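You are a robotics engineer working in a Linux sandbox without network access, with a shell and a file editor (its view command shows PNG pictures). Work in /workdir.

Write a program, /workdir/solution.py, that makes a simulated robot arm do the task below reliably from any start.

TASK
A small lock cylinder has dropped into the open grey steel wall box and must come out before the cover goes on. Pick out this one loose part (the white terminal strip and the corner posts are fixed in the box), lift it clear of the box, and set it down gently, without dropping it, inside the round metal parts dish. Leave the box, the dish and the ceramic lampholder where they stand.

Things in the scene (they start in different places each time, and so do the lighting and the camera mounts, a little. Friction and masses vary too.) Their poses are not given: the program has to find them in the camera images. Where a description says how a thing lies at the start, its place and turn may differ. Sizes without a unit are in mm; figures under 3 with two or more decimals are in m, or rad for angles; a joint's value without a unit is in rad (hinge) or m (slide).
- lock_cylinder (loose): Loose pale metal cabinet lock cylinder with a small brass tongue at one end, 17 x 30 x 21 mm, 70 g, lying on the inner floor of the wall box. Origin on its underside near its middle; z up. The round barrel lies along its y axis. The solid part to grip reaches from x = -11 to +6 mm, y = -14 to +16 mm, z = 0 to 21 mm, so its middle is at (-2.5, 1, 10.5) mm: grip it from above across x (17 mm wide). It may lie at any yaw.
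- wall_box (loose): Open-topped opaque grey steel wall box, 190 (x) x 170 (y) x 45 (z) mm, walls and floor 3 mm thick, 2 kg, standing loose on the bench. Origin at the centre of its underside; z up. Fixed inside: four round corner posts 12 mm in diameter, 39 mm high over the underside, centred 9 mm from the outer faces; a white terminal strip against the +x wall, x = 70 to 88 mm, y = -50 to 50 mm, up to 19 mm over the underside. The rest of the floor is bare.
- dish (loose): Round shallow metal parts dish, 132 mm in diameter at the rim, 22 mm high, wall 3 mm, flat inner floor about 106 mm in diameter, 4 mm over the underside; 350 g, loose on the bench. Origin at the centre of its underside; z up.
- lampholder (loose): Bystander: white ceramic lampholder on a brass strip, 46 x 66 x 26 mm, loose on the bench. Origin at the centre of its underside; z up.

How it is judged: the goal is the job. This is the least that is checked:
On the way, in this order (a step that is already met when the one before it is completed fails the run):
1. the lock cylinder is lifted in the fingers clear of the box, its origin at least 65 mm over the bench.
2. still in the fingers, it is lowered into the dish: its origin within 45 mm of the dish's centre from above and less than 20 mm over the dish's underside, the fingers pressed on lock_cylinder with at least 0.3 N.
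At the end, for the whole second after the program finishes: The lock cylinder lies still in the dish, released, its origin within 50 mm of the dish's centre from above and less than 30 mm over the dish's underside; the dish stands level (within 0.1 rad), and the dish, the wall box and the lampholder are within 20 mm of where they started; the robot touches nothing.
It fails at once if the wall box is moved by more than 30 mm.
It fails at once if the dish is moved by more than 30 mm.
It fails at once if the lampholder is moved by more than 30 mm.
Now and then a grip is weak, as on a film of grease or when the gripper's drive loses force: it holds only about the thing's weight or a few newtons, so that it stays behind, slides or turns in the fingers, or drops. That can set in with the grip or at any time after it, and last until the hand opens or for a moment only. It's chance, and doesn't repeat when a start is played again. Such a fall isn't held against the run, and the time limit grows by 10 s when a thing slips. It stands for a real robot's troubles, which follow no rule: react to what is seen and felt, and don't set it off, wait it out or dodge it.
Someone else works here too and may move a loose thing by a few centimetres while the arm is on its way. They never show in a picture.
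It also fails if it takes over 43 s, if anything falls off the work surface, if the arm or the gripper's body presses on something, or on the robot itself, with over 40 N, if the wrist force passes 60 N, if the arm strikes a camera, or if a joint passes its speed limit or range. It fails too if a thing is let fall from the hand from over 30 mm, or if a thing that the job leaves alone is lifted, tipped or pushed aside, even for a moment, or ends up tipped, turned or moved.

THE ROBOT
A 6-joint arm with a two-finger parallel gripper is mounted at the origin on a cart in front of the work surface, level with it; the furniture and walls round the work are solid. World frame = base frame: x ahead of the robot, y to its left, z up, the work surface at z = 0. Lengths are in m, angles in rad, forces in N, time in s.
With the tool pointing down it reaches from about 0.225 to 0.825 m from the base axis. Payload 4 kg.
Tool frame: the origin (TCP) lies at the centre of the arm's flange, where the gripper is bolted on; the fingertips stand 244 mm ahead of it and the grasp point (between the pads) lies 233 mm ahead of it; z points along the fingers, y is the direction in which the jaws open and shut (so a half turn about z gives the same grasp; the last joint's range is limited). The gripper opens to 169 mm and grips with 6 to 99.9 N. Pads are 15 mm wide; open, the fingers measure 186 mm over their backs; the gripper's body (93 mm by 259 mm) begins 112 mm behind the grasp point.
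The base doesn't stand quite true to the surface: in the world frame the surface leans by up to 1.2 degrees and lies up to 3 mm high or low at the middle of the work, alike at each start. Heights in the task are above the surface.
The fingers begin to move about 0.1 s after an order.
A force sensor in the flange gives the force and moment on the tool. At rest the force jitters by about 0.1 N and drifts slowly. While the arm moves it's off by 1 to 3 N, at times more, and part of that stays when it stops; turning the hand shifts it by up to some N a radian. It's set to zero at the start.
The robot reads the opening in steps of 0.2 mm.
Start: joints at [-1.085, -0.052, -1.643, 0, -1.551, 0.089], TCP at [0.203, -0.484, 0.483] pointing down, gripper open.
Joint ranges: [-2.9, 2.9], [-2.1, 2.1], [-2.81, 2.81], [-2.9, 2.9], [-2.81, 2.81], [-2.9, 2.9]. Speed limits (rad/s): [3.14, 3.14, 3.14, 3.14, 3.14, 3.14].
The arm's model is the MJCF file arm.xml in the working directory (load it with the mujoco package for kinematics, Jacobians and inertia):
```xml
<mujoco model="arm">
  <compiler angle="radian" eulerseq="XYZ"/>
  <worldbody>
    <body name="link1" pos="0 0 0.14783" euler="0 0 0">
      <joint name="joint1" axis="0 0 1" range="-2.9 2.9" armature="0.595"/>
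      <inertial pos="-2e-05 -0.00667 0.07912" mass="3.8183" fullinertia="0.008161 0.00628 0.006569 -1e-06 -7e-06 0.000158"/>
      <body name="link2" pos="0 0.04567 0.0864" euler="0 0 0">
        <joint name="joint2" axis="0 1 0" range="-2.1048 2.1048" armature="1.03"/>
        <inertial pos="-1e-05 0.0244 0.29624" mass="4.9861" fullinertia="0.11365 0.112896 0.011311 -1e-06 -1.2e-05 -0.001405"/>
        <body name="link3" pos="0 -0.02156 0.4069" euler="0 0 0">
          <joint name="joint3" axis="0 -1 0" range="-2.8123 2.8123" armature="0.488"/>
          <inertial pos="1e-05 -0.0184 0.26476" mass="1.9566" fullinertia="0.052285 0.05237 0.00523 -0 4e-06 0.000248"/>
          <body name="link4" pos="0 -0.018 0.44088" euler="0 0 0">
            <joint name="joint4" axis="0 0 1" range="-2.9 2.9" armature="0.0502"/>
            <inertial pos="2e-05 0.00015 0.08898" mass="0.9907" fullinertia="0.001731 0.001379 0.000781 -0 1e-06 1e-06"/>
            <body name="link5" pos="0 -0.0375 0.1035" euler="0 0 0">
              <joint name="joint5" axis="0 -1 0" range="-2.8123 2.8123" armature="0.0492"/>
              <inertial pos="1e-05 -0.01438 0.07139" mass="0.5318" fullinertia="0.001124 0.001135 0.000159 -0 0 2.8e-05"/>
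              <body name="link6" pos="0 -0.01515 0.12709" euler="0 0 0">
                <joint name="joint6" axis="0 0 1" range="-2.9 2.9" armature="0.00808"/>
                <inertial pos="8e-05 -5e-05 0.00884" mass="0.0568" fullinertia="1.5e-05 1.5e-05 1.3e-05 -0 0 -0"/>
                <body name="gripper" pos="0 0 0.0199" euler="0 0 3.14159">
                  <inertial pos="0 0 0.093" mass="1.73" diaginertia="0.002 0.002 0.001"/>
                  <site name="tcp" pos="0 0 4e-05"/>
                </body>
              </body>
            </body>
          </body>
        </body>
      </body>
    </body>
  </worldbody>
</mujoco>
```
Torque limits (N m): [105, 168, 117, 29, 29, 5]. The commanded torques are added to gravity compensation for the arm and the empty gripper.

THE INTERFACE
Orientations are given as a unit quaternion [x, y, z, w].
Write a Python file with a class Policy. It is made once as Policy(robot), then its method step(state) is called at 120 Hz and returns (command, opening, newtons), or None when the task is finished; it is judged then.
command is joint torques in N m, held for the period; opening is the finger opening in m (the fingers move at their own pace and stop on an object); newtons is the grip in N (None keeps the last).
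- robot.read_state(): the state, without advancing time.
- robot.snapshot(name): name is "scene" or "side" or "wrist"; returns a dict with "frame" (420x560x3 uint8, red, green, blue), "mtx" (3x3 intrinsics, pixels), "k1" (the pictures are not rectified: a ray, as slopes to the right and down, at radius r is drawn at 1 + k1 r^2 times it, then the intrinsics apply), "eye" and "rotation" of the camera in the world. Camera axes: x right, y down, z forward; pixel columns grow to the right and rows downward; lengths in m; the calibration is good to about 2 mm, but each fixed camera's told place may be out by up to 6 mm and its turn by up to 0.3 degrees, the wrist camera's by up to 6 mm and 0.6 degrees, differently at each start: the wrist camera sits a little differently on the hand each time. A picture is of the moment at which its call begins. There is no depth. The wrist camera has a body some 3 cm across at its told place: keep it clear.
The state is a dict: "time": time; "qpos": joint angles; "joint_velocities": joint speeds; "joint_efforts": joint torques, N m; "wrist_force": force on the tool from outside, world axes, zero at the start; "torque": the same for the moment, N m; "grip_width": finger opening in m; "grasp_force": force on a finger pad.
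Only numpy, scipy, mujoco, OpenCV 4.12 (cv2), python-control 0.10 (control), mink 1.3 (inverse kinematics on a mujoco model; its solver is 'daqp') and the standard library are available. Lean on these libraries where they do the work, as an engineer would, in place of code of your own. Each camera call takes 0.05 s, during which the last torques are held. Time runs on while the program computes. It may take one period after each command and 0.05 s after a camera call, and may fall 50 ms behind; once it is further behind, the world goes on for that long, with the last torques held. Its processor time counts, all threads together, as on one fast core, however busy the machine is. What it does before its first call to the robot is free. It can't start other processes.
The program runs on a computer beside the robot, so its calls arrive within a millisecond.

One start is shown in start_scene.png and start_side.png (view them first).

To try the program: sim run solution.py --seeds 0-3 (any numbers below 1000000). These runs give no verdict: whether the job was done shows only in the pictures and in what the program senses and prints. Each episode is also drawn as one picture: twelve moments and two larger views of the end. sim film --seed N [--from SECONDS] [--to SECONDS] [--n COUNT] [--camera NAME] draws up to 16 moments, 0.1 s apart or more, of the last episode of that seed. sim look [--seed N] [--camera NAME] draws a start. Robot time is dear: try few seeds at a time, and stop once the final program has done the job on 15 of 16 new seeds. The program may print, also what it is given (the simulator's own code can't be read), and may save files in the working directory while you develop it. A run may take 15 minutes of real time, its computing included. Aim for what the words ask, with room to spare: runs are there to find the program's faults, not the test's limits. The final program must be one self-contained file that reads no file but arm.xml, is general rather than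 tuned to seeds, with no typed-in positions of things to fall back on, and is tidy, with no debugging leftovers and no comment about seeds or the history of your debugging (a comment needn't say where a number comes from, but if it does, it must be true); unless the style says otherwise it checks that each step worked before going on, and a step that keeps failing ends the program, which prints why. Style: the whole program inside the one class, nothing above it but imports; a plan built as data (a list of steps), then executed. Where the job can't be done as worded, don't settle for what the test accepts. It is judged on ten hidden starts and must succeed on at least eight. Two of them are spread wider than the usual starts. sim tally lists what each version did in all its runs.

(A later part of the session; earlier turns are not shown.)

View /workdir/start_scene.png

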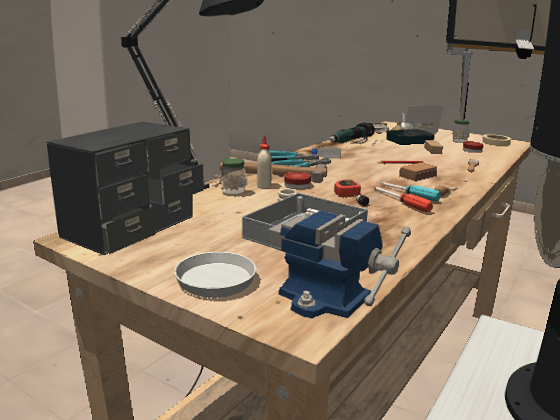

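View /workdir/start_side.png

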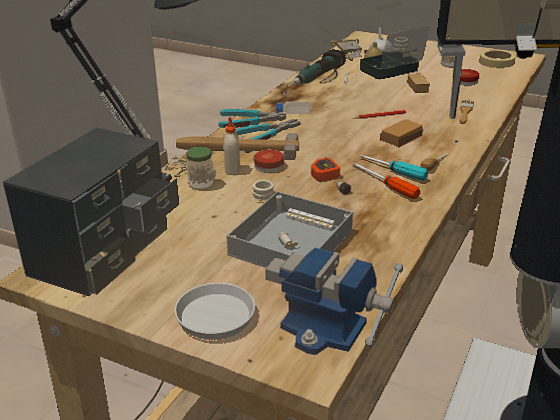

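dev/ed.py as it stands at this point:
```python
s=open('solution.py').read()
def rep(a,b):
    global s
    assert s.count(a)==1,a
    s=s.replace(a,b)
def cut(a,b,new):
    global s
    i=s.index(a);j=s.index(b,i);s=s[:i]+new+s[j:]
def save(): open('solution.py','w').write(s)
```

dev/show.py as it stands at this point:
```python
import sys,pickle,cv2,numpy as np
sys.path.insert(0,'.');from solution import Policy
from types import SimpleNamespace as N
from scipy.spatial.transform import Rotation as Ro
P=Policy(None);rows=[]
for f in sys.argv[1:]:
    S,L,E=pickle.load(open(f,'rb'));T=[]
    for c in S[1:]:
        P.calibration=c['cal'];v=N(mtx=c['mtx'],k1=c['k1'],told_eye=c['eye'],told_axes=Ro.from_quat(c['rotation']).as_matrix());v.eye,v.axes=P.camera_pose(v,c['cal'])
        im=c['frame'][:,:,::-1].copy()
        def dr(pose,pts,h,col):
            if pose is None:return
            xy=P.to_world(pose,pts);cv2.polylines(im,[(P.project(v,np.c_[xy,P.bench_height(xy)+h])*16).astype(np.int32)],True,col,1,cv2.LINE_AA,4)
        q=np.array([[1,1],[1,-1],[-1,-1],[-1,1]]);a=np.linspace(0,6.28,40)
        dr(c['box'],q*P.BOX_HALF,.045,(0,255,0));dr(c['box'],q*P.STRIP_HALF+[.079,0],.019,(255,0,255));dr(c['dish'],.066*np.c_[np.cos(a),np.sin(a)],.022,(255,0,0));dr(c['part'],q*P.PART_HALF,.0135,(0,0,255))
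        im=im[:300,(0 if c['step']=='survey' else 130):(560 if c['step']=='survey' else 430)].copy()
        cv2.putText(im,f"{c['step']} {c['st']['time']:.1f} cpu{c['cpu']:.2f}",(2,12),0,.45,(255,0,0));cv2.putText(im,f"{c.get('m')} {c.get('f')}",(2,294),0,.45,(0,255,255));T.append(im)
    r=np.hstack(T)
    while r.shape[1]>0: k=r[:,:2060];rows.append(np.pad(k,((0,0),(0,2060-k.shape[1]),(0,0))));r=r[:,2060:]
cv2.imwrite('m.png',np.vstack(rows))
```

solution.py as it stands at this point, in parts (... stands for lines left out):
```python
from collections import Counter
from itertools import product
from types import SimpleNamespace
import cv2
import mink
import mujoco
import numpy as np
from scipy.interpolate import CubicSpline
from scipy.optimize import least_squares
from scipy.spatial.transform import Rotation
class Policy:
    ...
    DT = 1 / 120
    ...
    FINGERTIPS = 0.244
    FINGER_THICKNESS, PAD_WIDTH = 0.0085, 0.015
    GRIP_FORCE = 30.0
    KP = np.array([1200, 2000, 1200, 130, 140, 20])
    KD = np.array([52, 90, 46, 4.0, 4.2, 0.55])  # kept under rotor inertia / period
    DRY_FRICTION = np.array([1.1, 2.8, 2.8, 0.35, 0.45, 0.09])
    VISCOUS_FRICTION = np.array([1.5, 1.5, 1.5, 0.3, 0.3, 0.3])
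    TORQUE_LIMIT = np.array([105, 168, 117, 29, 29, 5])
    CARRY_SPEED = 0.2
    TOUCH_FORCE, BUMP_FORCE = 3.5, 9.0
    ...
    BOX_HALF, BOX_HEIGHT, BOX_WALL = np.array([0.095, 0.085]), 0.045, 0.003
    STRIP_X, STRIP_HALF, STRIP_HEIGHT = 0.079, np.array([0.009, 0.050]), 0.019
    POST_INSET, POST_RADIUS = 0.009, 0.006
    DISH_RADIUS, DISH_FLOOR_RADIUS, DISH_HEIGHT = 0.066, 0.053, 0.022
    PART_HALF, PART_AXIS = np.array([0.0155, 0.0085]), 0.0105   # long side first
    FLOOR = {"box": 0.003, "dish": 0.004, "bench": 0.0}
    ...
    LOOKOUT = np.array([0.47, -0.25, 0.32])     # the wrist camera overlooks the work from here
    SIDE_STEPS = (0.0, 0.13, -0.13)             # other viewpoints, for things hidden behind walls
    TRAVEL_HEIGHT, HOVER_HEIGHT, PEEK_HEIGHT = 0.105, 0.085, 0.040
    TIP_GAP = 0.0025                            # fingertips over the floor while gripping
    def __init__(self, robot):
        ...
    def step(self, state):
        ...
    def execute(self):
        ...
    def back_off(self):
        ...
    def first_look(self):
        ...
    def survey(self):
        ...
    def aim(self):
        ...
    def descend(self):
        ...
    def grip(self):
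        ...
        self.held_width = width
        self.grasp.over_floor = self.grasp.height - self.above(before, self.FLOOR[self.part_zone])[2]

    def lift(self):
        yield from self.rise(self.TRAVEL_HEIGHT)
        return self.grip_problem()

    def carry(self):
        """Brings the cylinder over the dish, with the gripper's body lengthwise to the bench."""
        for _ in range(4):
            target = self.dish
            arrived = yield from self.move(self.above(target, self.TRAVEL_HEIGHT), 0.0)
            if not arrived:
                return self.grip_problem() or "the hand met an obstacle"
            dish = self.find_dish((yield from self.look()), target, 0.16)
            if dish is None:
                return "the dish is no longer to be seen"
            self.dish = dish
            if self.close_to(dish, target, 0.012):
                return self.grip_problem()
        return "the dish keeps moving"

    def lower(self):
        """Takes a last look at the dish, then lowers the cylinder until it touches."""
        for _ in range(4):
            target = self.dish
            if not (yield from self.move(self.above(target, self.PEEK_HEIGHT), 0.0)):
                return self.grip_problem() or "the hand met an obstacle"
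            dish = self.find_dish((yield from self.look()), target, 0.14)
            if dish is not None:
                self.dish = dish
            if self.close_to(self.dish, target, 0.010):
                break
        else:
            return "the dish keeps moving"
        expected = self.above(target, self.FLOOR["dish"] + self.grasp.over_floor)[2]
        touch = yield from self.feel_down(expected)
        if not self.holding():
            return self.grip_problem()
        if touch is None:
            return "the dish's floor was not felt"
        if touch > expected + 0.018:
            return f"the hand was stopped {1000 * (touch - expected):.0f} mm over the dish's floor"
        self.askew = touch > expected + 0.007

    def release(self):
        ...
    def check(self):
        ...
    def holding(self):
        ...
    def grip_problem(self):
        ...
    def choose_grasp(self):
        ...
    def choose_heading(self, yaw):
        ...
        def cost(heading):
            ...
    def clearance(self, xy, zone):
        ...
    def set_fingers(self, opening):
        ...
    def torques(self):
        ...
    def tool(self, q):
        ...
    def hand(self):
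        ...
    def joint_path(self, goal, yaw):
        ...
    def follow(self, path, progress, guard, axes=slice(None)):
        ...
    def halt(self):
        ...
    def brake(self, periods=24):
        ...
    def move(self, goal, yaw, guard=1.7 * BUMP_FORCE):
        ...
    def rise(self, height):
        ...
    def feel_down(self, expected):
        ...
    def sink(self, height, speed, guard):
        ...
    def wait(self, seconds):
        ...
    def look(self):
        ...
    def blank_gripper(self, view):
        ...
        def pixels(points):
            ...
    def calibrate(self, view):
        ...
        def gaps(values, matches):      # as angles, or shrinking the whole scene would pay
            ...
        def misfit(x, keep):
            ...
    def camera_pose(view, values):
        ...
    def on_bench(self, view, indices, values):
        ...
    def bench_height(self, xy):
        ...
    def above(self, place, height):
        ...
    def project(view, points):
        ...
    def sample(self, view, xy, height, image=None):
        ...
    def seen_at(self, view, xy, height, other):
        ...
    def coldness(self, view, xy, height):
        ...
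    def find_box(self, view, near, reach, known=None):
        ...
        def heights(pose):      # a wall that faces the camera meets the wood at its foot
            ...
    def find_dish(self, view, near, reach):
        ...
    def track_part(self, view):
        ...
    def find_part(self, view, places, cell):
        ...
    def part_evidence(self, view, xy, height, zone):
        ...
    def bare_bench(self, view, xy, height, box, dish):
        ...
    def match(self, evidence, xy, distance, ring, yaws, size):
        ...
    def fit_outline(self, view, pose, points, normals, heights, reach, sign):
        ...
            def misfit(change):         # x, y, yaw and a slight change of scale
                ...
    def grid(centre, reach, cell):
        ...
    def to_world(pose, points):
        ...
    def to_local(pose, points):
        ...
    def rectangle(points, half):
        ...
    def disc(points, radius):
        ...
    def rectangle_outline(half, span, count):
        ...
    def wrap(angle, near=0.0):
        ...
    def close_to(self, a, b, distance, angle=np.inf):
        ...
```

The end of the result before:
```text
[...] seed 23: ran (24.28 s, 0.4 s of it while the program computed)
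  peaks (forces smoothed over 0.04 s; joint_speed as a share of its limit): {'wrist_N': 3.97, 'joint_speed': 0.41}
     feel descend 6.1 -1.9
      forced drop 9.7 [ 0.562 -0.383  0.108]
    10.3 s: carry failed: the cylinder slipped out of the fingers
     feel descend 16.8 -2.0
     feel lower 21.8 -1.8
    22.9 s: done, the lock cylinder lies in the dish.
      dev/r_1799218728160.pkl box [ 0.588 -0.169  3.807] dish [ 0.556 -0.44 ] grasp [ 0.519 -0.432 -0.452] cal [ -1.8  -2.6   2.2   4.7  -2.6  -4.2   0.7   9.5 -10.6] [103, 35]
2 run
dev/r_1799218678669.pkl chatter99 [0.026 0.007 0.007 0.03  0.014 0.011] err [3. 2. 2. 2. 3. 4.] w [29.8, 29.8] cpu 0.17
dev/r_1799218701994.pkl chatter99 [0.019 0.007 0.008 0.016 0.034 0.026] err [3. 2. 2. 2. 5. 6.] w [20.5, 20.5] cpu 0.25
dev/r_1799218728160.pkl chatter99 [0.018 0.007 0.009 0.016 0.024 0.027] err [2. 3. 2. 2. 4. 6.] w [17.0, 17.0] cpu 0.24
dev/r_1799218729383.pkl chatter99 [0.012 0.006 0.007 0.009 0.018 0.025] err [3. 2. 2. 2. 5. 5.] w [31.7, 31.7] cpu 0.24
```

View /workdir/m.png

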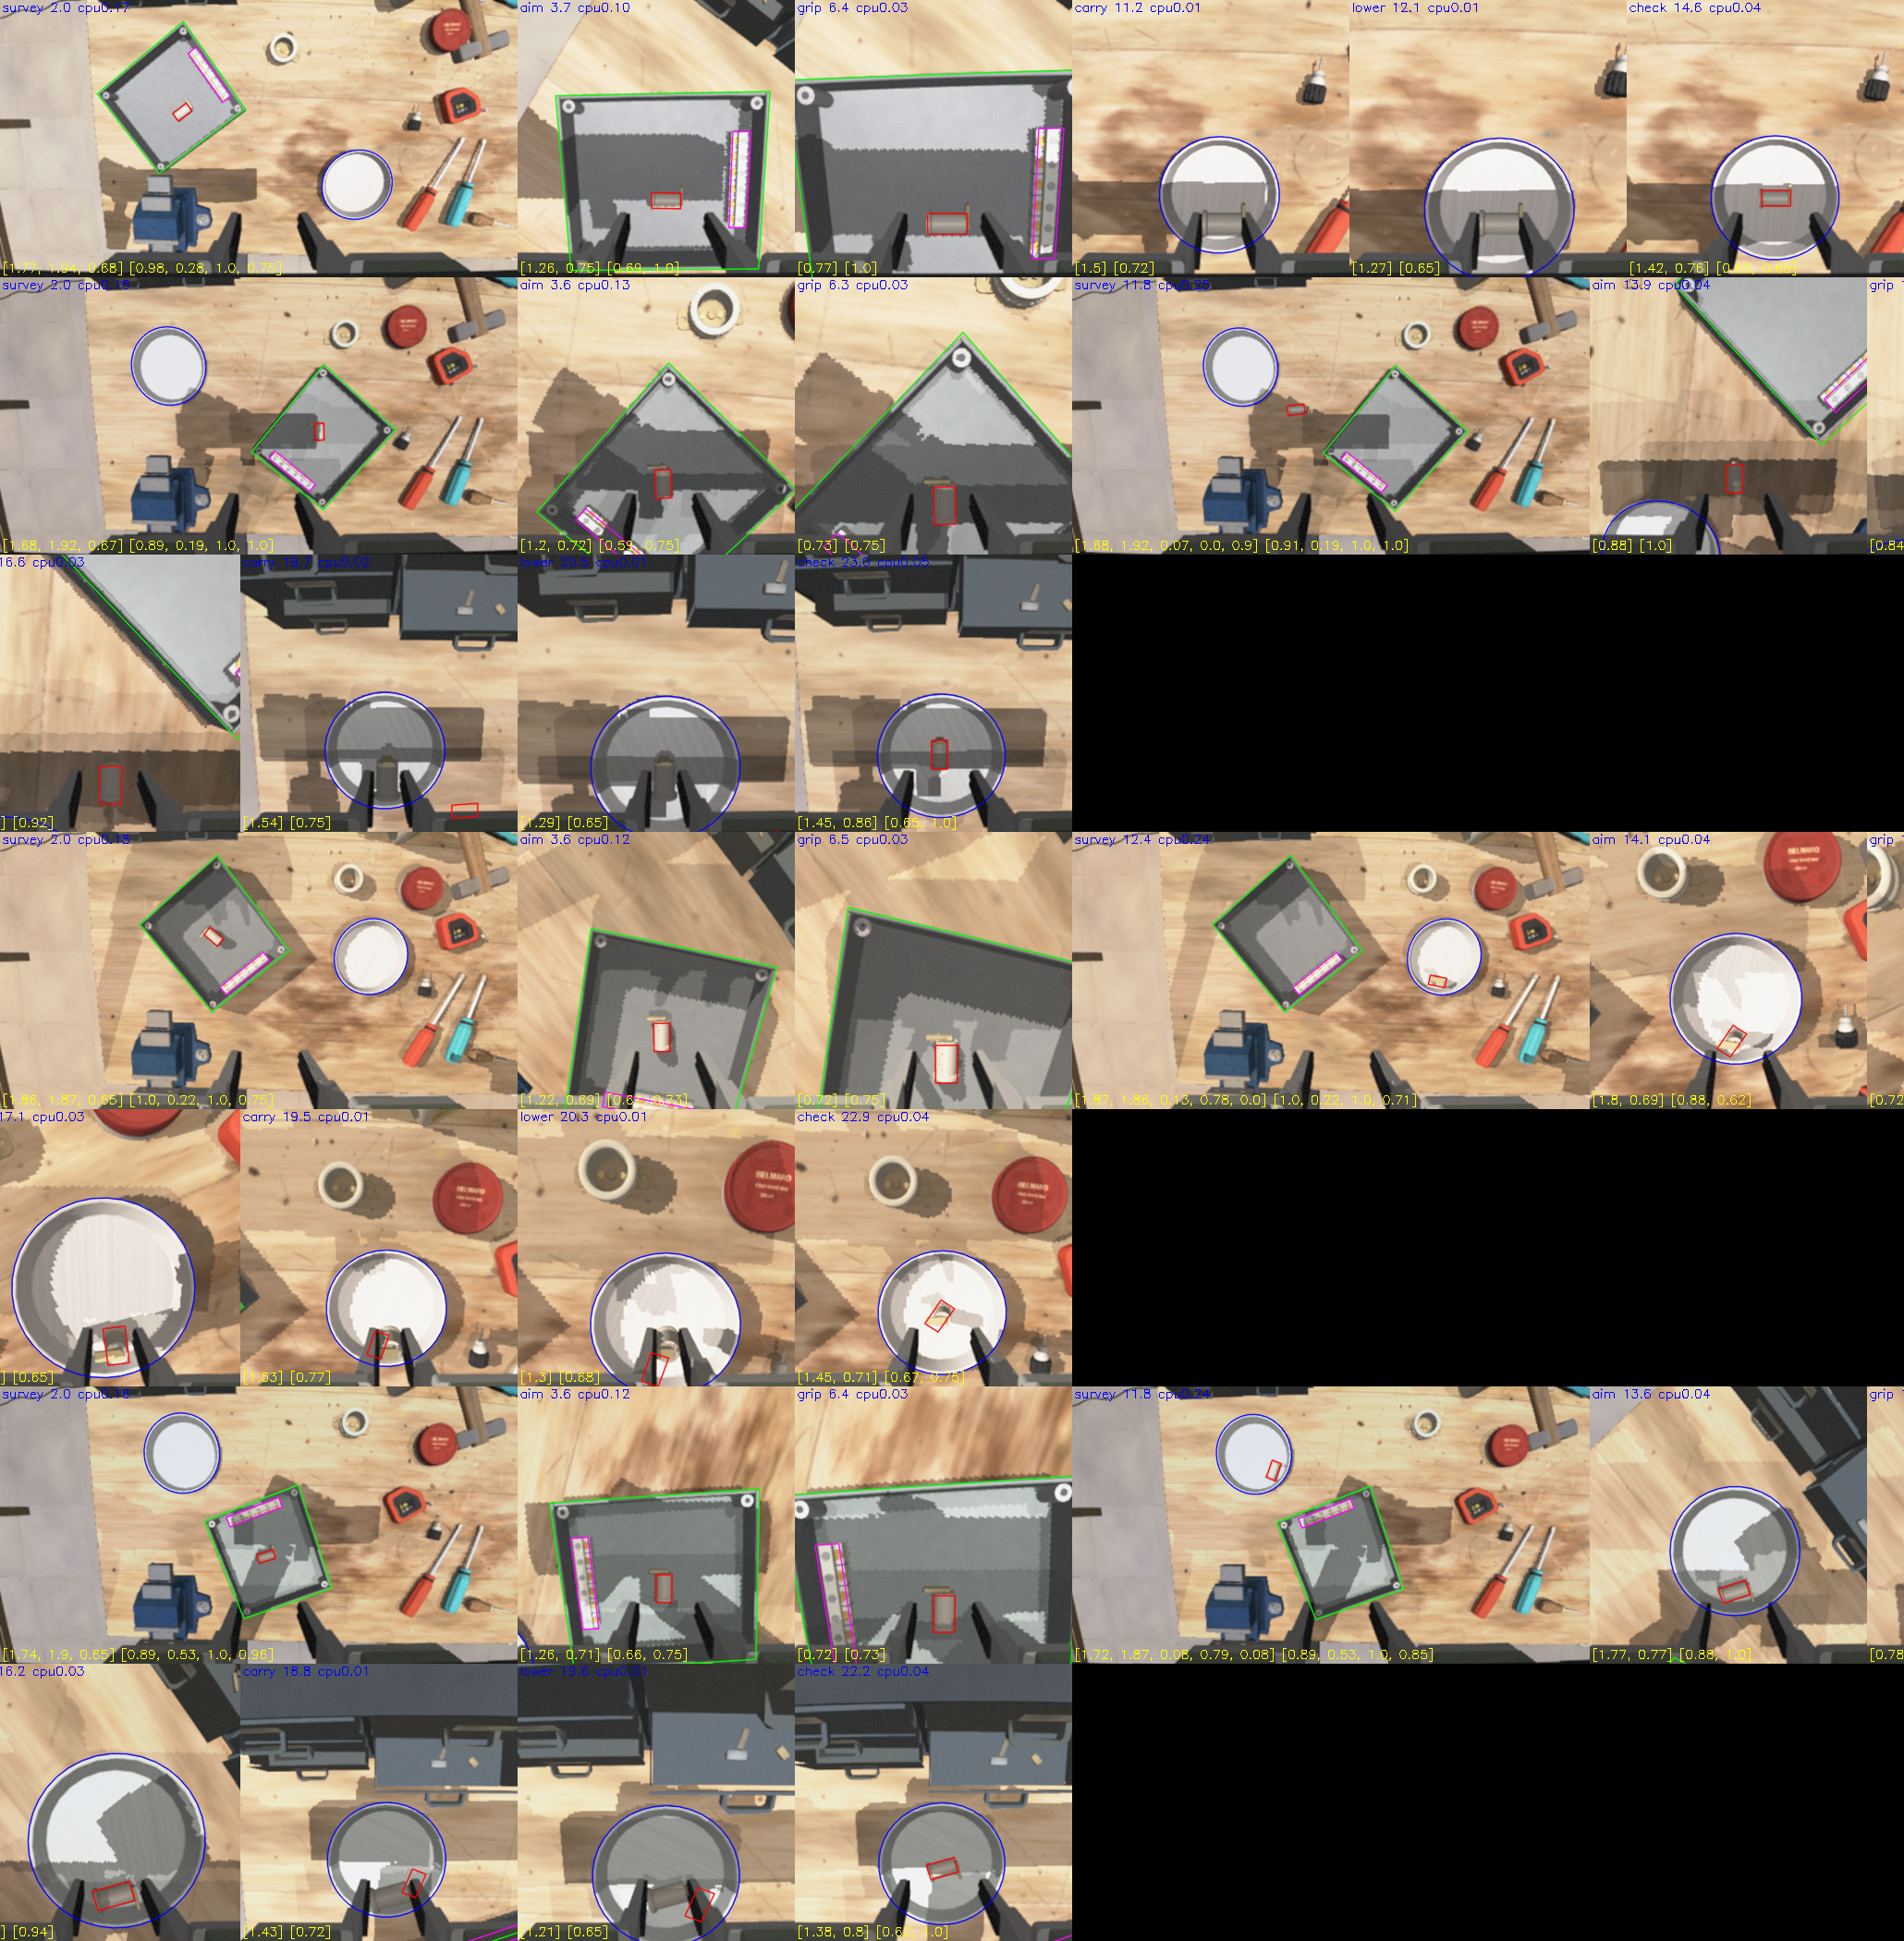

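```bash
cd /workdir; mv dev/r_* dev/old; python - <<'E'
import sys;sys.path.insert(0,'dev')
from ed import *
cut("    def carry(self)","        expected = self.above(target",'''    def carry(self):
        return (yield from self.centre_over_dish(self.TRAVEL_HEIGHT))

    def centre_over_dish(self, height):
        """Moves over the dish until a fresh picture agrees. The gripper's body is turned
        lengthwise to the bench, which keeps it clear of the furniture."""
        for _ in range(4):
            target = self.dish
            if not (yield from self.move(self.above(target, height), 0.0)):
                return self.grip_problem() or "the hand met an obstacle"
            dish = self.find_dish((yield from self.look()), target, 0.16)
            if dish is None:
                return "the dish is no longer to be seen"
            self.dish = dish
            if self.close_to(dish, target, 0.010):
                return self.grip_problem()
        return "the dish keeps moving"

    def lower(self):
        """Takes a last look at the dish, then lowers the cylinder until it touches."""
        problem = yield from self.centre_over_dish(self.PEEK_HEIGHT)
        if problem is not None:
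            return problem
''')
rep('''self.above(target, self.FLOOR["dish"] +''','''self.above(self.hand()[0], self.FLOOR["dish"] +''')
save()
E
cat solution.py dev/tail.py > d1.py; cat >> d1.py <<'E'
    def survey(s):
        r=yield from super().survey()
        if not s.failures: s.box=s.box+[.03,-.02,.15]; s.part=s.part+[.03,-.02,.15]; s.dish=s.dish+[.045,.01,0]
        return r
    def carry(s):
        r=yield from super().carry(); s.dish=s.dish+[.03,0,0]; return r
    def aim(s):
        r=yield from super().aim()
        if not s.failures: d=np.r_[s.to_world([0,0,s.part[2]],np.array(D)),0]; s.part=s.part+d; s.grasp.pose=s.grasp.pose+d
        return r
E
(cat d1.py; echo 'D=[0.004,0.026]') > d2.py; echo 'D=[-0.022,0.0]' >> d1.py
(sim run d1.py --seeds 24; sim run d2.py --seeds 25)| grep -v -e drawn -e printed; sed -n 1,330p solution.py
```

```text
seed 24: ran (22.41 s, 0.16 s of it while the program computed)
  peaks (forces smoothed over 0.04 s; joint_speed as a share of its limit): {'wrist_N': 4.59, 'joint_speed': 0.55}
     feel descend 6.6 -0.9
    7.0 s: grip failed: the cylinder has moved
     feel descend 12.3 -0.9
     feel lower 19.9 -0.8
    21.1 s: done, the lock cylinder lies in the dish.
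      dev/r_1799218796907.pkl box [ 0.491 -0.308  5.541] dish [ 0.623 -0.173] grasp [ 0.504 -0.307 -0.937] cal [  1.    4.7  -1.4  -1.1   5.7   4.1  -0.6   6.7 -12.1] [55, 55, 45]
1 run
seed 25: ran (25.54 s, 0.22 s of it while the program computed)
  peaks (forces smoothed over 0.04 s; joint_speed as a share of its limit): {'wrist_N': 8.4, 'joint_speed': 0.55}
     feel descend 8.4 19.5
    8.4 s: descend failed: the hand was stopped 19 mm over the floor
     feel descend 15.2 -1.3
     feel lower 23.1 -1.2
    24.2 s: done, the lock cylinder lies in the dish.
      dev/r_1799218823288.pkl box [ 0.551 -0.174  2.345] dish [ 0.384 -0.43 ] grasp [ 0.55  -0.203  0.301] cal [  0.6  -3.6  -0.6  -4.6   6.1   1.9   0.1   9.  -11. ] [91, 90]
1 run
from collections import Counter
from itertools import product
from types import SimpleNamespace

import cv2
import mink
import mujoco
import numpy as np
from scipy.interpolate import CubicSpline
from scipy.optimize import least_squares
from scipy.spatial.transform import Rotation


class Policy:
    """Moves the lock cylinder from the wall box into the parts dish.

    Things are found with the wrist camera by their warmth, log(red / blue), which shadows
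    hardly change: the box and the dish are colder than the wooden bench, and the cylinder
    lies in between. Heights are finished by touch. A pose is (x, y, yaw), and the position
    of the hand is that of the point between its fingertips.
    """

    DT = 1 / 120

    # Arm and hand
    FINGERTIPS = 0.244
    FINGER_THICKNESS, PAD_WIDTH = 0.0085, 0.015
    GRIP_FORCE = 30.0
    KP = np.array([1200, 2000, 1200, 130, 140, 20])
    KD = np.array([52, 90, 46, 4.0, 4.2, 0.55])  # kept under rotor inertia / period
    DRY_FRICTION = np.array([1.1, 2.8, 2.8, 0.35, 0.45, 0.09])
    VISCOUS_FRICTION = np.array([1.5, 1.5, 1.5, 0.3, 0.3, 0.3])
    TORQUE_LIMIT = np.array([105, 168, 117, 29, 29, 5])
    CARRY_SPEED = 0.2
    TOUCH_FORCE, BUMP_FORCE = 3.5, 9.0

    # Sizes of the things
    BOX_HALF, BOX_HEIGHT, BOX_WALL = np.array([0.095, 0.085]), 0.045, 0.003
    STRIP_X, STRIP_HALF, STRIP_HEIGHT = 0.079, np.array([0.009, 0.050]), 0.019
    POST_INSET, POST_RADIUS = 0.009, 0.006
    DISH_RADIUS, DISH_FLOOR_RADIUS, DISH_HEIGHT = 0.066, 0.053, 0.022
    PART_HALF, PART_AXIS = np.array([0.0155, 0.0085]), 0.0105   # long side first
    FLOOR = {"box": 0.003, "dish": 0.004, "bench": 0.0}

    # Places of the hand
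    LOOKOUT = np.array([0.47, -0.25, 0.32])     # the wrist camera overlooks the work from here
    SIDE_STEPS = (0.0, 0.13, -0.13)             # other viewpoints, for things hidden behind walls
    TRAVEL_HEIGHT, HOVER_HEIGHT, PEEK_HEIGHT = 0.105, 0.085, 0.040
    TIP_GAP = 0.0025                            # fingertips over the floor while gripping

    def __init__(self, robot):
        self.robot = robot
        # (name, action, step to go back to when it fails, failures that end the program)
        self.plan = [
            ("first look", self.first_look, "first look", 1),
            ("survey", self.survey, "survey", 4),
            ("aim", self.aim, "survey", 4),
            ("descend", self.descend, "aim", 4),
            ("grip", self.grip, "aim", 4),
            ("lift", self.lift, "survey", 4),
            ("carry", self.carry, "survey", 3),
            ("lower", self.lower, "survey", 3),
            ("release", self.release, "release", 3),
            ("check", self.check, "survey", 2),
        ]
        self.model = mujoco.MjModel.from_xml_path("arm.xml")
        self.model.opt.gravity[:] = 0           # the robot compensates gravity itself
        self.data = mujoco.MjData(self.model)
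        self.kinematics = mink.Configuration(self.model)
        self.ik_task = mink.FrameTask("tcp", "site", position_cost=1.0, orientation_cost=1.0)
        self.sift = cv2.SIFT_create(contrastThreshold=0.01)
        cv2.setNumThreads(1)

        self.failures = Counter()
        self.state = self.program = self.q_ref = None
        self.qd_ref = self.qdd_ref = self.integral = np.zeros(6)
        self.resting = False                    # no torque: friction holds the arm still
        self.opening = 0.045

        self.calibration = np.zeros(9)          # camera shift, camera turn, bench height and lean
        self.calibration_views, self.matches = [], []
        self.wood = None                        # warmth of the bench
        self.first_survey = None
        self.box = self.dish = self.part = self.part_zone = None
        self.grasp = None
        self.blocked = []                       # poses at which the hand could not get down
        self.held_width = None                  # finger opening while the part is held
        self.lost_at = None                     # where the part last left the fingers
        self.askew = False                      # the part touched down before it should have

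    # ------------------------------------------------------------------ execution

    def step(self, state):
        self.state = state
        if self.program is None:
            self.q_ref = np.array(state["qpos"])
            self.program = self.execute()
        try:
            next(self.program)
        except StopIteration:
            return None
        return self.torques(), self.opening, self.GRIP_FORCE

    def execute(self):
        """Runs the plan. An action yields once a period and returns None, or why it failed."""
        names = [step[0] for step in self.plan]
        index = 0
        while index < len(self.plan):
            name, action, fallback, tries = self.plan[index]
            problem = yield from action()
            if problem is None:
                index += 1
                continue
            self.failures[name] += 1
            print(f"{self.state['time']:.1f} s: {name} failed: {problem}")
            yield from self.back_off()
            if self.failures[name] >= tries:
                print(f"Giving up: {name} failed {tries} times, last because {problem}.")
                return
            index = names.index(fallback)
        print(f"{self.state['time']:.1f} s: done, the lock cylinder lies in the dish.")

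    def back_off(self):
        """Leaves the hand empty and above everything; a part still held is put back first."""
        if self.holding():
            pose = self.grasp.pose
            yield from self.rise(self.TRAVEL_HEIGHT)
            yield from self.move(self.above(pose, self.TRAVEL_HEIGHT), pose[2], guard=None)
            yield from self.feel_down(self.grasp.height)
            self.lost_at = self.hand()[0]
        self.held_width = None
        if self.grasp is not None:
            yield from self.set_fingers(self.grasp.opening)
        yield from self.rise(self.HOVER_HEIGHT)

    # ------------------------------------------------------------------ steps of the plan

    def first_look(self):
        """Takes the first of the pictures from which the camera's mount is calibrated."""
        self.calibrate((yield from self.look()))

    def survey(self):
        """Finds the box, the dish and the cylinder from high up."""
        yield from self.rise(self.TRAVEL_HEIGHT)
        aside = self.SIDE_STEPS[self.failures["survey"] % len(self.SIDE_STEPS)]
        if not (yield from self.move(self.LOOKOUT + [0.0, aside, 0.0], 0.0)):
            return "the hand met an obstacle"
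        view = yield from self.look()
        self.calibrate(view)
        middle = view.eye[:2]
        self.wood = np.nanmedian(self.sample(view, self.grid(middle, 0.2, 0.004), 0.0))
        box, dish = self.find_box(view, middle, 0.36), self.find_dish(view, middle, 0.36)
        if box is None or dish is None:
            return f"the {'box' if box is None else 'dish'} is not to be seen"
        self.box, self.dish = box, dish
        if self.first_survey is None:
            self.first_survey = SimpleNamespace(view=view, box=box, dish=dish)
        places = [(box, 0.11, "box")]
        if self.lost_at is not None:
            places += [(dish, 0.07, "dish"), (self.lost_at, 0.25, "bench")]
        if not self.find_part(view, places, 0.0015):
            return "the cylinder is not to be seen"

    def aim(self):
        """Hovers over the cylinder until a fresh picture shows it where it was thought to be."""
        for _ in range(4):
            before, grasp = self.part, self.choose_grasp()
            if grasp is None:
                pose = [*before[:2], self.choose_heading(before[2])]
            else:
                pose, self.opening = grasp.pose, grasp.opening
            if not (yield from self.move(self.above(pose, self.HOVER_HEIGHT), pose[2])):
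                return "the hand met an obstacle"
            view = yield from self.look()
            self.calibrate(view)
            if not self.track_part(view):
                return "the cylinder is no longer to be seen"
            if self.close_to(self.part, before, 0.010):
                self.grasp = self.choose_grasp()
                return "there is no room for the fingers" if self.grasp is None else None
        return "the cylinder keeps moving"

    def descend(self):
        """Lowers the open fingers round the cylinder and finds the floor by touch."""
        pose = self.grasp.pose
        floor = self.above(pose, self.FLOOR[self.part_zone])[2]
        self.opening = self.grasp.opening
        if not (yield from self.move(self.above(pose, self.HOVER_HEIGHT - 0.005), pose[2])):
            return "the hand met an obstacle"
        touch = yield from self.feel_down(floor)
        if touch is None:
            return "no floor was felt"
        if touch > floor + 0.009:
            self.blocked.append(pose)
            return f"the hand was stopped {1000 * (touch - floor):.0f} mm over the floor"
        self.grasp.height = touch + np.clip(floor + 0.005 - touch, 0.001, self.TIP_GAP)
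        yield from self.move([*pose[:2], self.grasp.height], pose[2], guard=None)

    def grip(self):
        """Makes sure that the cylinder has not moved meanwhile, then closes the fingers on it."""
        before = self.part
        view = yield from self.look()
        seen = self.find_part(view, [(before, 0.06, self.part_zone)], 0.001)
        if seen and not self.close_to(self.part, before, 0.007):
            return "the cylinder has moved"
        yield from self.set_fingers(0.0)
        yield from self.wait(0.15)
        width, force = self.state["grip_width"], self.state["grasp_force"]
        if not 0.012 < width < 0.038:
            return f"the fingers closed to {1000 * width:.0f} mm"
        if force < 0.4 * self.GRIP_FORCE:
            return f"the grip is only {force:.1f} N"
        self.held_width = width
        self.grasp.over_floor = self.grasp.height - self.above(before, self.FLOOR[self.part_zone])[2]

    def lift(self):
        yield from self.rise(self.TRAVEL_HEIGHT)
        return self.grip_problem()

    def carry(self):
        return (yield from self.centre_over_dish(self.TRAVEL_HEIGHT))

    def centre_over_dish(self, height):
        """Moves over the dish until a fresh picture agrees. The gripper's body is turned
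        lengthwise to the bench, which keeps it clear of the furniture."""
        for _ in range(4):
            target = self.dish
            if not (yield from self.move(self.above(target, height), 0.0)):
                return self.grip_problem() or "the hand met an obstacle"
            dish = self.find_dish((yield from self.look()), target, 0.16)
            if dish is None:
                return "the dish is no longer to be seen"
            self.dish = dish
            if self.close_to(dish, target, 0.010):
                return self.grip_problem()
        return "the dish keeps moving"

    def lower(self):
        """Takes a last look at the dish, then lowers the cylinder until it touches."""
        problem = yield from self.centre_over_dish(self.PEEK_HEIGHT)
        if problem is not None:
            return problem
        expected = self.above(self.hand()[0], self.FLOOR["dish"] + self.grasp.over_floor)[2]
        touch = yield from self.feel_down(expected)
        if not self.holding():
            return self.grip_problem()
        if touch is None:
            return "the dish's floor was not felt"
        if touch > expected + 0.018:
            return f"the hand was stopped {1000 * (touch - expected):.0f} mm over the dish's floor"
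        self.askew = touch > expected + 0.007

    def release(self):
        self.held_width = None
        self.lost_at = self.hand()[0]
        yield from self.set_fingers(self.state["grip_width"] + 0.024)
        if self.state["grip_width"] < self.opening - 0.004:
            return "the fingers did not open"
        yield from self.rise(self.HOVER_HEIGHT)

    def check(self):
        view = yield from self.look()
        self.part, self.part_zone = self.dish, "dish"
        if not self.track_part(view) or not self.close_to(self.part, self.dish, 0.045):
            return "the cylinder is not to be seen in the dish"
        if self.askew:
            return "the cylinder had shifted in the fingers and was not set down flat"

    # ------------------------------------------------------------------ gripping

    def holding(self):
        return self.held_width is not None and self.state["grip_width"] > 0.010

    def grip_problem(self):
        if self.holding():
            return None
        self.lost_at = self.hand()[0]
        return "the cylinder slipped out of the fingers"

    def choose_grasp(self):
        """The best grasp that leaves room for the fingers, or None. It is square across the
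        barrel's middle where possible; by a wall it is narrower, offset, skewed or end to end."""
        endwise, skew, gap, slide, lean = np.array(list(product(
            (0, 1), (0, -0.15, 0.15, -0.3, 0.3), (0.014, 0.009, 0.005, 0.003),
            (0, -0.0025, 0.0025, -0.005, 0.005), (0, -0.5, 0.5)))).T
        yaw = self.part[2] + endwise * np.pi / 2 + skew
        along, across = np.c_[np.cos(yaw), np.sin(yaw)], np.c_[-np.sin(yaw), np.cos(yaw)]
        centre = self.part[:2] + slide[:, None] * along + (lean * gap)[:, None] * across
        half = (np.where(endwise, *self.PART_HALF) / np.cos(skew) + gap
                + (self.PAD_WIDTH / 2 + np.abs(slide)) * np.tan(np.abs(skew)))
        corners = [centre + u * self.PAD_WIDTH * along + side * (half + v)[:, None] * across
                   for u, v, side in product((-0.5, 0, 0.5), (0, self.FINGER_THICKNESS), (-1, 1))]
        room = self.clearance(np.array(corners), self.part_zone).min(axis=0)
        play = gap * (1 - np.abs(lean))
        merit = (np.minimum(room, 0.004) + 0.6 * np.minimum(play, 0.004) + 0.05 * play
                 - 0.2 * np.abs(slide) - 0.003 * np.abs(skew) - 0.0015 * endwise)
        for pose in self.blocked:
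            if self.close_to(pose, self.part, 0.015):
                merit -= 0.005 * np.cos(yaw - pose[2]) ** 2
        best = np.argmax(np.where(room > -0.004, merit, -np.inf))
        if room[best] <= -0.004:
            return None
        return SimpleNamespace(pose=np.array([*centre[best], self.choose_heading(yaw[best])]),
                               opening=2 * half[best], height=None, over_floor=None)

    def choose_heading(self, yaw):
        """Of the headings that give the same grasp, a near one from which no wall of the box
        hides the cylinder."""
        bearing, present = np.arctan2(self.part[1], self.part[0]), self.hand()[1]

        def cost(heading):
            sight = self.to_world([*self.part[:2], heading], np.array([[0.0, 0.0], [0.022, 0.0]]))
            within = self.rectangle(self.to_local(self.box, sight), self.BOX_HALF) < 0
            return abs(heading - present / 2) + 4 * (within[0] != within[1])

        headings = self.wrap(yaw) + np.array([-np.pi, 0, np.pi])
        return min((h for h in headings if abs(h - bearing) < 2.6 and abs(h) < 3.0), key=cost)

    def clearance(self, xy, zone):
        """Signed distance from points to whatever bounds the free floor of a zone."""
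        local = self.to_local(self.box, xy)
        if zone == "dish":
            return -self.disc(xy - self.dish[:2], self.DISH_FLOOR_RADIUS + 0.003)
        if zone == "bench":
            return np.minimum(self.rectangle(local, self.BOX_HALF),
                              self.disc(xy - self.dish[:2], self.DISH_RADIUS))
        return np.minimum.reduce([
            -self.rectangle(local, self.BOX_HALF - self.BOX_WALL),
            self.rectangle(local - [self.STRIP_X, 0.0], self.STRIP_HALF),
            self.disc(np.abs(local) - self.BOX_HALF + self.POST_INSET, self.POST_RADIUS)])
```

```bash
cd /workdir; python - <<'E'
import sys;sys.path.insert(0,'dev')
import ed
from ed import *
rep('''            ("first look", self.first_look, "first look", 1),\n''','')
cut("    def first_look","    def survey","")
rep('''        yield from self.rise(self.TRAVEL_HEIGHT)
        aside''','''        if not self.calibration_views:          # calibration needs a second viewpoint
            self.calibrate((yield from self.look()))
        yield from self.rise(self.TRAVEL_HEIGHT)
        aside''')
rep("self.LOOKOUT + [0.0, aside, 0.0]","self.LOOKOUT + [*aside, 0.0]")
rep("SIDE_STEPS = (0.0, 0.13, -0.13)             # other viewpoints, for things hidden behind walls","SIDE_STEPS = ((0, 0), (0, 0.13), (-0.03, -0.13))    # other viewpoints, for hidden things")
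rep("self.held_width = None                  # finger opening while the part is held","self.gripped = False                    # the part is meant to be in the fingers")
rep("self.held_width = width","self.gripped = True")
ed.s=ed.s.replace("self.held_width = None","self.gripped = False").replace("self.held_width is not None","self.gripped")
save()
E
grep -n held_width solution.py; python -m pyflakes solution.py 2>/dev/null; awk 'length>115' solution.py; sim run solution.py --seeds 100-115 | tee final.txt | grep -v -e drawn -e printed
```

```text
            free &= self.rectangle(self.to_local(box, self.seen_at(view, xy, height, level)), self.BOX_HALF) > 0.003
seed 100: ran (14.01 s, 0.2 s of it while the program computed)
  peaks (forces smoothed over 0.04 s; joint_speed as a share of its limit): {'wrist_N': 4.17, 'joint_speed': 0.55}
    12.7 s: done, the lock cylinder lies in the dish.
seed 101: ran (15.12 s, 0.19 s of it while the program computed)
  peaks (forces smoothed over 0.04 s; joint_speed as a share of its limit): {'wrist_N': 4.36, 'joint_speed': 0.55}
    13.8 s: done, the lock cylinder lies in the dish.
seed 102: ran (14.92 s, 0.24 s of it while the program computed)
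  peaks (forces smoothed over 0.04 s; joint_speed as a share of its limit): {'wrist_N': 10.12, 'joint_speed': 0.27}
    13.6 s: done, the lock cylinder lies in the dish.
seed 103: ran (15.28 s, 0.17 s of it while the program computed)
  peaks (forces smoothed over 0.04 s; joint_speed as a share of its limit): {'wrist_N': 4.36, 'joint_speed': 0.27}
    13.9 s: done, the lock cylinder lies in the dish.
seed 104: ran (14.47 s, 0.18 s of it while the program computed)
  peaks (forces smoothed over 0.04 s; joint_speed as a share of its limit): {'wrist_N': 4.52, 'joint_speed': 0.55}
    13.1 s: done, the lock cylinder lies in the dish.
seed 105: ran (16.06 s, 0.17 s of it while the program computed)
  peaks (forces smoothed over 0.04 s; joint_speed as a share of its limit): {'wrist_N': 4.0, 'joint_speed': 0.51}
    14.7 s: done, the lock cylinder lies in the dish.
seed 106: ran (16.05 s, 0.21 s of it while the program computed)
  peaks (forces smoothed over 0.04 s; joint_speed as a share of its limit): {'wrist_N': 4.04, 'joint_speed': 0.27}
    14.7 s: done, the lock cylinder lies in the dish.
seed 107: ran (15.21 s, 0.17 s of it while the program computed)
  peaks (forces smoothed over 0.04 s; joint_speed as a share of its limit): {'wrist_N': 4.19, 'joint_speed': 0.47}
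    13.9 s: done, the lock cylinder lies in the dish.
seed 108: ran (22.68 s, 0.16 s of it while the program computed)
  peaks (forces smoothed over 0.04 s; joint_speed as a share of its limit): {'wrist_N': 4.16, 'joint_speed': 0.55}
    6.2 s: grip failed: the cylinder has moved
    10.0 s: grip failed: the cylinder has moved
    13.8 s: grip failed: the cylinder has moved
    20.6 s: grip failed: the cylinder has moved
    Giving up: grip failed 4 times, last because the cylinder has moved.
seed 109: ran (15.0 s, 0.21 s of it while the program computed)
  peaks (forces smoothed over 0.04 s; joint_speed as a share of its limit): {'wrist_N': 3.94, 'joint_speed': 0.27}
    13.7 s: done, the lock cylinder lies in the dish.
seed 110: ran (15.92 s, 0.21 s of it while the program computed)
  peaks (forces smoothed over 0.04 s; joint_speed as a share of its limit): {'wrist_N': 4.07, 'joint_speed': 0.49}
    14.6 s: done, the lock cylinder lies in the dish.
seed 111: ran (18.4 s, 0.18 s of it while the program computed)
  peaks (forces smoothed over 0.04 s; joint_speed as a share of its limit): {'wrist_N': 3.9, 'joint_speed': 0.55}
    17.1 s: done, the lock cylinder lies in the dish.
seed 112: ran (16.07 s, 0.18 s of it while the program computed)
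  peaks (forces smoothed over 0.04 s; joint_speed as a share of its limit): {'wrist_N': 3.53, 'joint_speed': 0.27}
    14.7 s: done, the lock cylinder lies in the dish.
seed 113: ran (15.55 s, 0.11 s of it while the program computed)
  peaks (forces smoothed over 0.04 s; joint_speed as a share of its limit): {'wrist_N': 4.9, 'joint_speed': 0.27}
    14.2 s: done, the lock cylinder lies in the dish.
seed 114: ran (14.92 s, 0.18 s of it while the program computed)
  peaks (forces smoothed over 0.04 s; joint_speed as a share of its limit): {'wrist_N': 10.78, 'joint_speed': 0.41}
    13.6 s: done, the lock cylinder lies in the dish.
seed 115: ran (18.9 s, 0.17 s of it while the program computed)
  peaks (forces smoothed over 0.04 s; joint_speed as a share of its limit): {'wrist_N': 4.54, 'joint_speed': 0.27}
    6.7 s: grip failed: the grip is only 5.6 N
    17.6 s: done, the lock cylinder lies in the dish.
16 run
```

```bash
cd /workdir; mv dev/r_* dev/old; cat solution.py dev/tail.py > dbg.py; sim run dbg.py --seeds 102,108,114 | grep -v -e drawn -e printed; python dev/show.py dev/r_*; python - <<'E'
import pickle,glob,numpy as np
np.set_printoptions(precision=1,suppress=True,linewidth=200)
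for f in sorted(glob.glob('dev/r_*')):
    S,L,E=pickle.load(open(f,'rb'));F=L[:,13:16];d=np.linalg.norm(F[8:]-F[:-8],axis=1);i=d.argmax()+8
    print(f,[(round(t,1),n) for t,n in E][:9]);print(np.c_[L[:,0],F,L[:,16]*1e3,L[:,17]][i-10:i+20:2])
E
```

View /workdir/m.png

```text
seed 102: ran (14.67 s, 0.17 s of it while the program computed)
  peaks (forces smoothed over 0.04 s; joint_speed as a share of its limit): {'wrist_N': 4.07, 'joint_speed': 0.27}
     feel descend 5.9 0.1
     feel lower 12.2 -1.6
    13.3 s: done, the lock cylinder lies in the dish.
      dev/r_1799218961673.pkl box [ 0.598 -0.211  1.25 ] dish [ 0.532 -0.455] grasp [ 0.615 -0.241  0.526] cal [ -0.2   3.3  -3.9  -0.3  -4.7   1.7  -1.1   8.4 -10.9] [71, 88]
seed 108: ran (19.95 s, 0.17 s of it while the program computed)
  peaks (forces smoothed over 0.04 s; joint_speed as a share of its limit): {'wrist_N': 4.27, 'joint_speed': 0.27}
     feel descend 5.9 -0.3
    6.2 s: grip failed: the cylinder has moved
     feel descend 9.7 -0.3
    10.1 s: grip failed: the cylinder has moved
     feel descend 13.6 -0.3
    14.0 s: grip failed: the cylinder has moved
     feel descend 17.5 -0.3
    17.9 s: grip failed: the cylinder has moved
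    Giving up: grip failed 4 times, last because the cylinder has moved.
      dev/r_1799218964725.pkl box [ 0.57  -0.201  1.782] dish [ 0.516 -0.431] grasp [ 0.574 -0.203 -0.11 ] cal [ -0.6  -3.4  -4.2  -1.5   1.   -3.5  -0.8   8.3 -12. ] [59, 52]
seed 114: ran (19.37 s, 0.17 s of it while the program computed)
  peaks (forces smoothed over 0.04 s; joint_speed as a share of its limit): {'wrist_N': 4.3, 'joint_speed': 0.41}
     feel descend 6.0 -0.1
    6.9 s: grip failed: the grip is only 7.4 N
     feel descend 10.6 -0.1
     feel lower 16.9 -2.2
    18.0 s: done, the lock cylinder lies in the dish.
      dev/r_1799218965611.pkl box [ 0.44 -0.41  0.08] dish [ 0.471 -0.228] grasp [ 0.415 -0.433 -1.296] cal [-1.1 -2.4 -2.6 -4.7  0.4  3.4 -0.5  7.4 -6.4] [56, 77, 58]
3 run
dev/r_1799218961673.pkl [(0.0, 'survey'), (2.0, 'aim'), (3.6, 'descend'), (6.2, 'grip'), (6.8, 'lift'), (7.7, 'carry'), (10.0, 'lower'), (12.2, 'release'), (13.2, 'check')]
[[ 5.8  0.4 -0.   1.3 44.9  0. ]
 [ 5.8  0.2 -0.   1.4 44.9  0. ]
 [ 5.9  0.1 -0.1  1.5 44.9  0. ]
 [ 5.9  0.2 -0.9  1.4 44.9  0. ]
 [ 5.9  0.5 -0.9  1.6 44.9  0. ]
 [ 5.9 -0.5 -0.8  7.  44.9  4.4]
 [ 5.9  0.2 -1.2  4.7 44.9  1.1]
 [ 5.9 -0.1 -0.9  5.  44.9  2.1]
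 [ 6.   0.2 -0.8  5.4 44.9  2.4]
 [ 6.   0.1 -1.1  3.3 44.9  1.1]
 [ 6.  -0.2 -1.2  1.7 44.9  0.4]
 [ 6.  -0.3 -1.2  0.7 44.9  0. ]
 [ 6.  -0.1 -1.3  0.3 44.9  0. ]
 [ 6.   0.1 -1.3  0.3 44.9  0. ]
 [ 6.1  0.8 -0.8  0.5 44.9  0. ]]
dev/r_1799218964725.pkl [(0.0, 'survey'), (2.0, 'aim'), (3.6, 'descend'), (6.2, 'grip'), (7.0, 'aim'), (7.4, 'descend'), (10.0, 'grip'), (10.9, 'aim'), (11.3, 'descend')]
[[ 7.2 -1.6 -0.8  1.1 44.9  0. ]
 [ 7.2 -6.6  0.2  2.2 44.9  0. ]
 [ 7.2 -2.4 -1.5  0.4 44.9  0. ]
 [ 7.3 -2.2 -1.9  0.3 44.9  0. ]
 [ 7.3 -1.4 -2.6 -0.1 44.9  0. ]
 [ 7.3 -1.1 -1.5 -0.3 44.9  0. ]
 [ 7.3 -1.3 -1.   1.1 44.9  0. ]
 [ 7.3 -1.1 -0.6  1.6 44.9  0. ]
 [ 7.3 -1.3 -1.   1.2 44.9  0. ]
 [ 7.4 -1.3 -0.7 -0.  44.9  0. ]
 [ 7.4 -1.4 -1.4  0.1 44.9  0. ]
 [ 7.4 -2.7 -1.  -1.1 44.9  0. ]
 [ 7.5 -2.8 -0.6 -1.  44.9  0. ]
 [ 7.5 -2.8 -0.7  1.  44.9  0. ]
 [ 7.5 -2.5 -1.4  1.6 44.9  0. ]]
dev/r_1799218965611.pkl [(0.0, 'survey'), (2.0, 'aim'), (3.7, 'descend'), (6.2, 'grip'), (8.0, 'aim'), (8.3, 'descend'), (10.8, 'grip'), (11.5, 'lift'), (12.4, 'carry')]
[[16.8 -2.3  4.7 -0.3 16.8 30. ]
 [16.8 -2.6  4.5 -0.2 16.8 30. ]
 [16.8 -1.9  4.5 -0.  16.8 30. ]
 [16.8 -2.2  4.5  0.  16.8 30. ]
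 [16.9 -1.9  4.9 -0.1 16.8 30. ]
 [16.9 -1.7  5.1  6.6 16.8 30. ]
 [16.9 -1.8  4.3  3.9 16.8 30. ]
 [16.9 -1.8  4.8  4.5 16.8 30. ]
 [16.9 -2.   4.9  4.8 16.8 30. ]
 [16.9 -2.3  4.7  4.  16.8 30. ]
 [17.  -2.   4.9  4.7 16.8 30. ]
 [17.  -2.3  5.   4.1 16.8 30. ]
 [17.  -2.5  4.3  1.4 17.8  0. ]
 [17.  -2.4  4.9  0.7 19.7  0. ]
 [17.  -2.9  4.3  0.1 22.4  0. ]]
```

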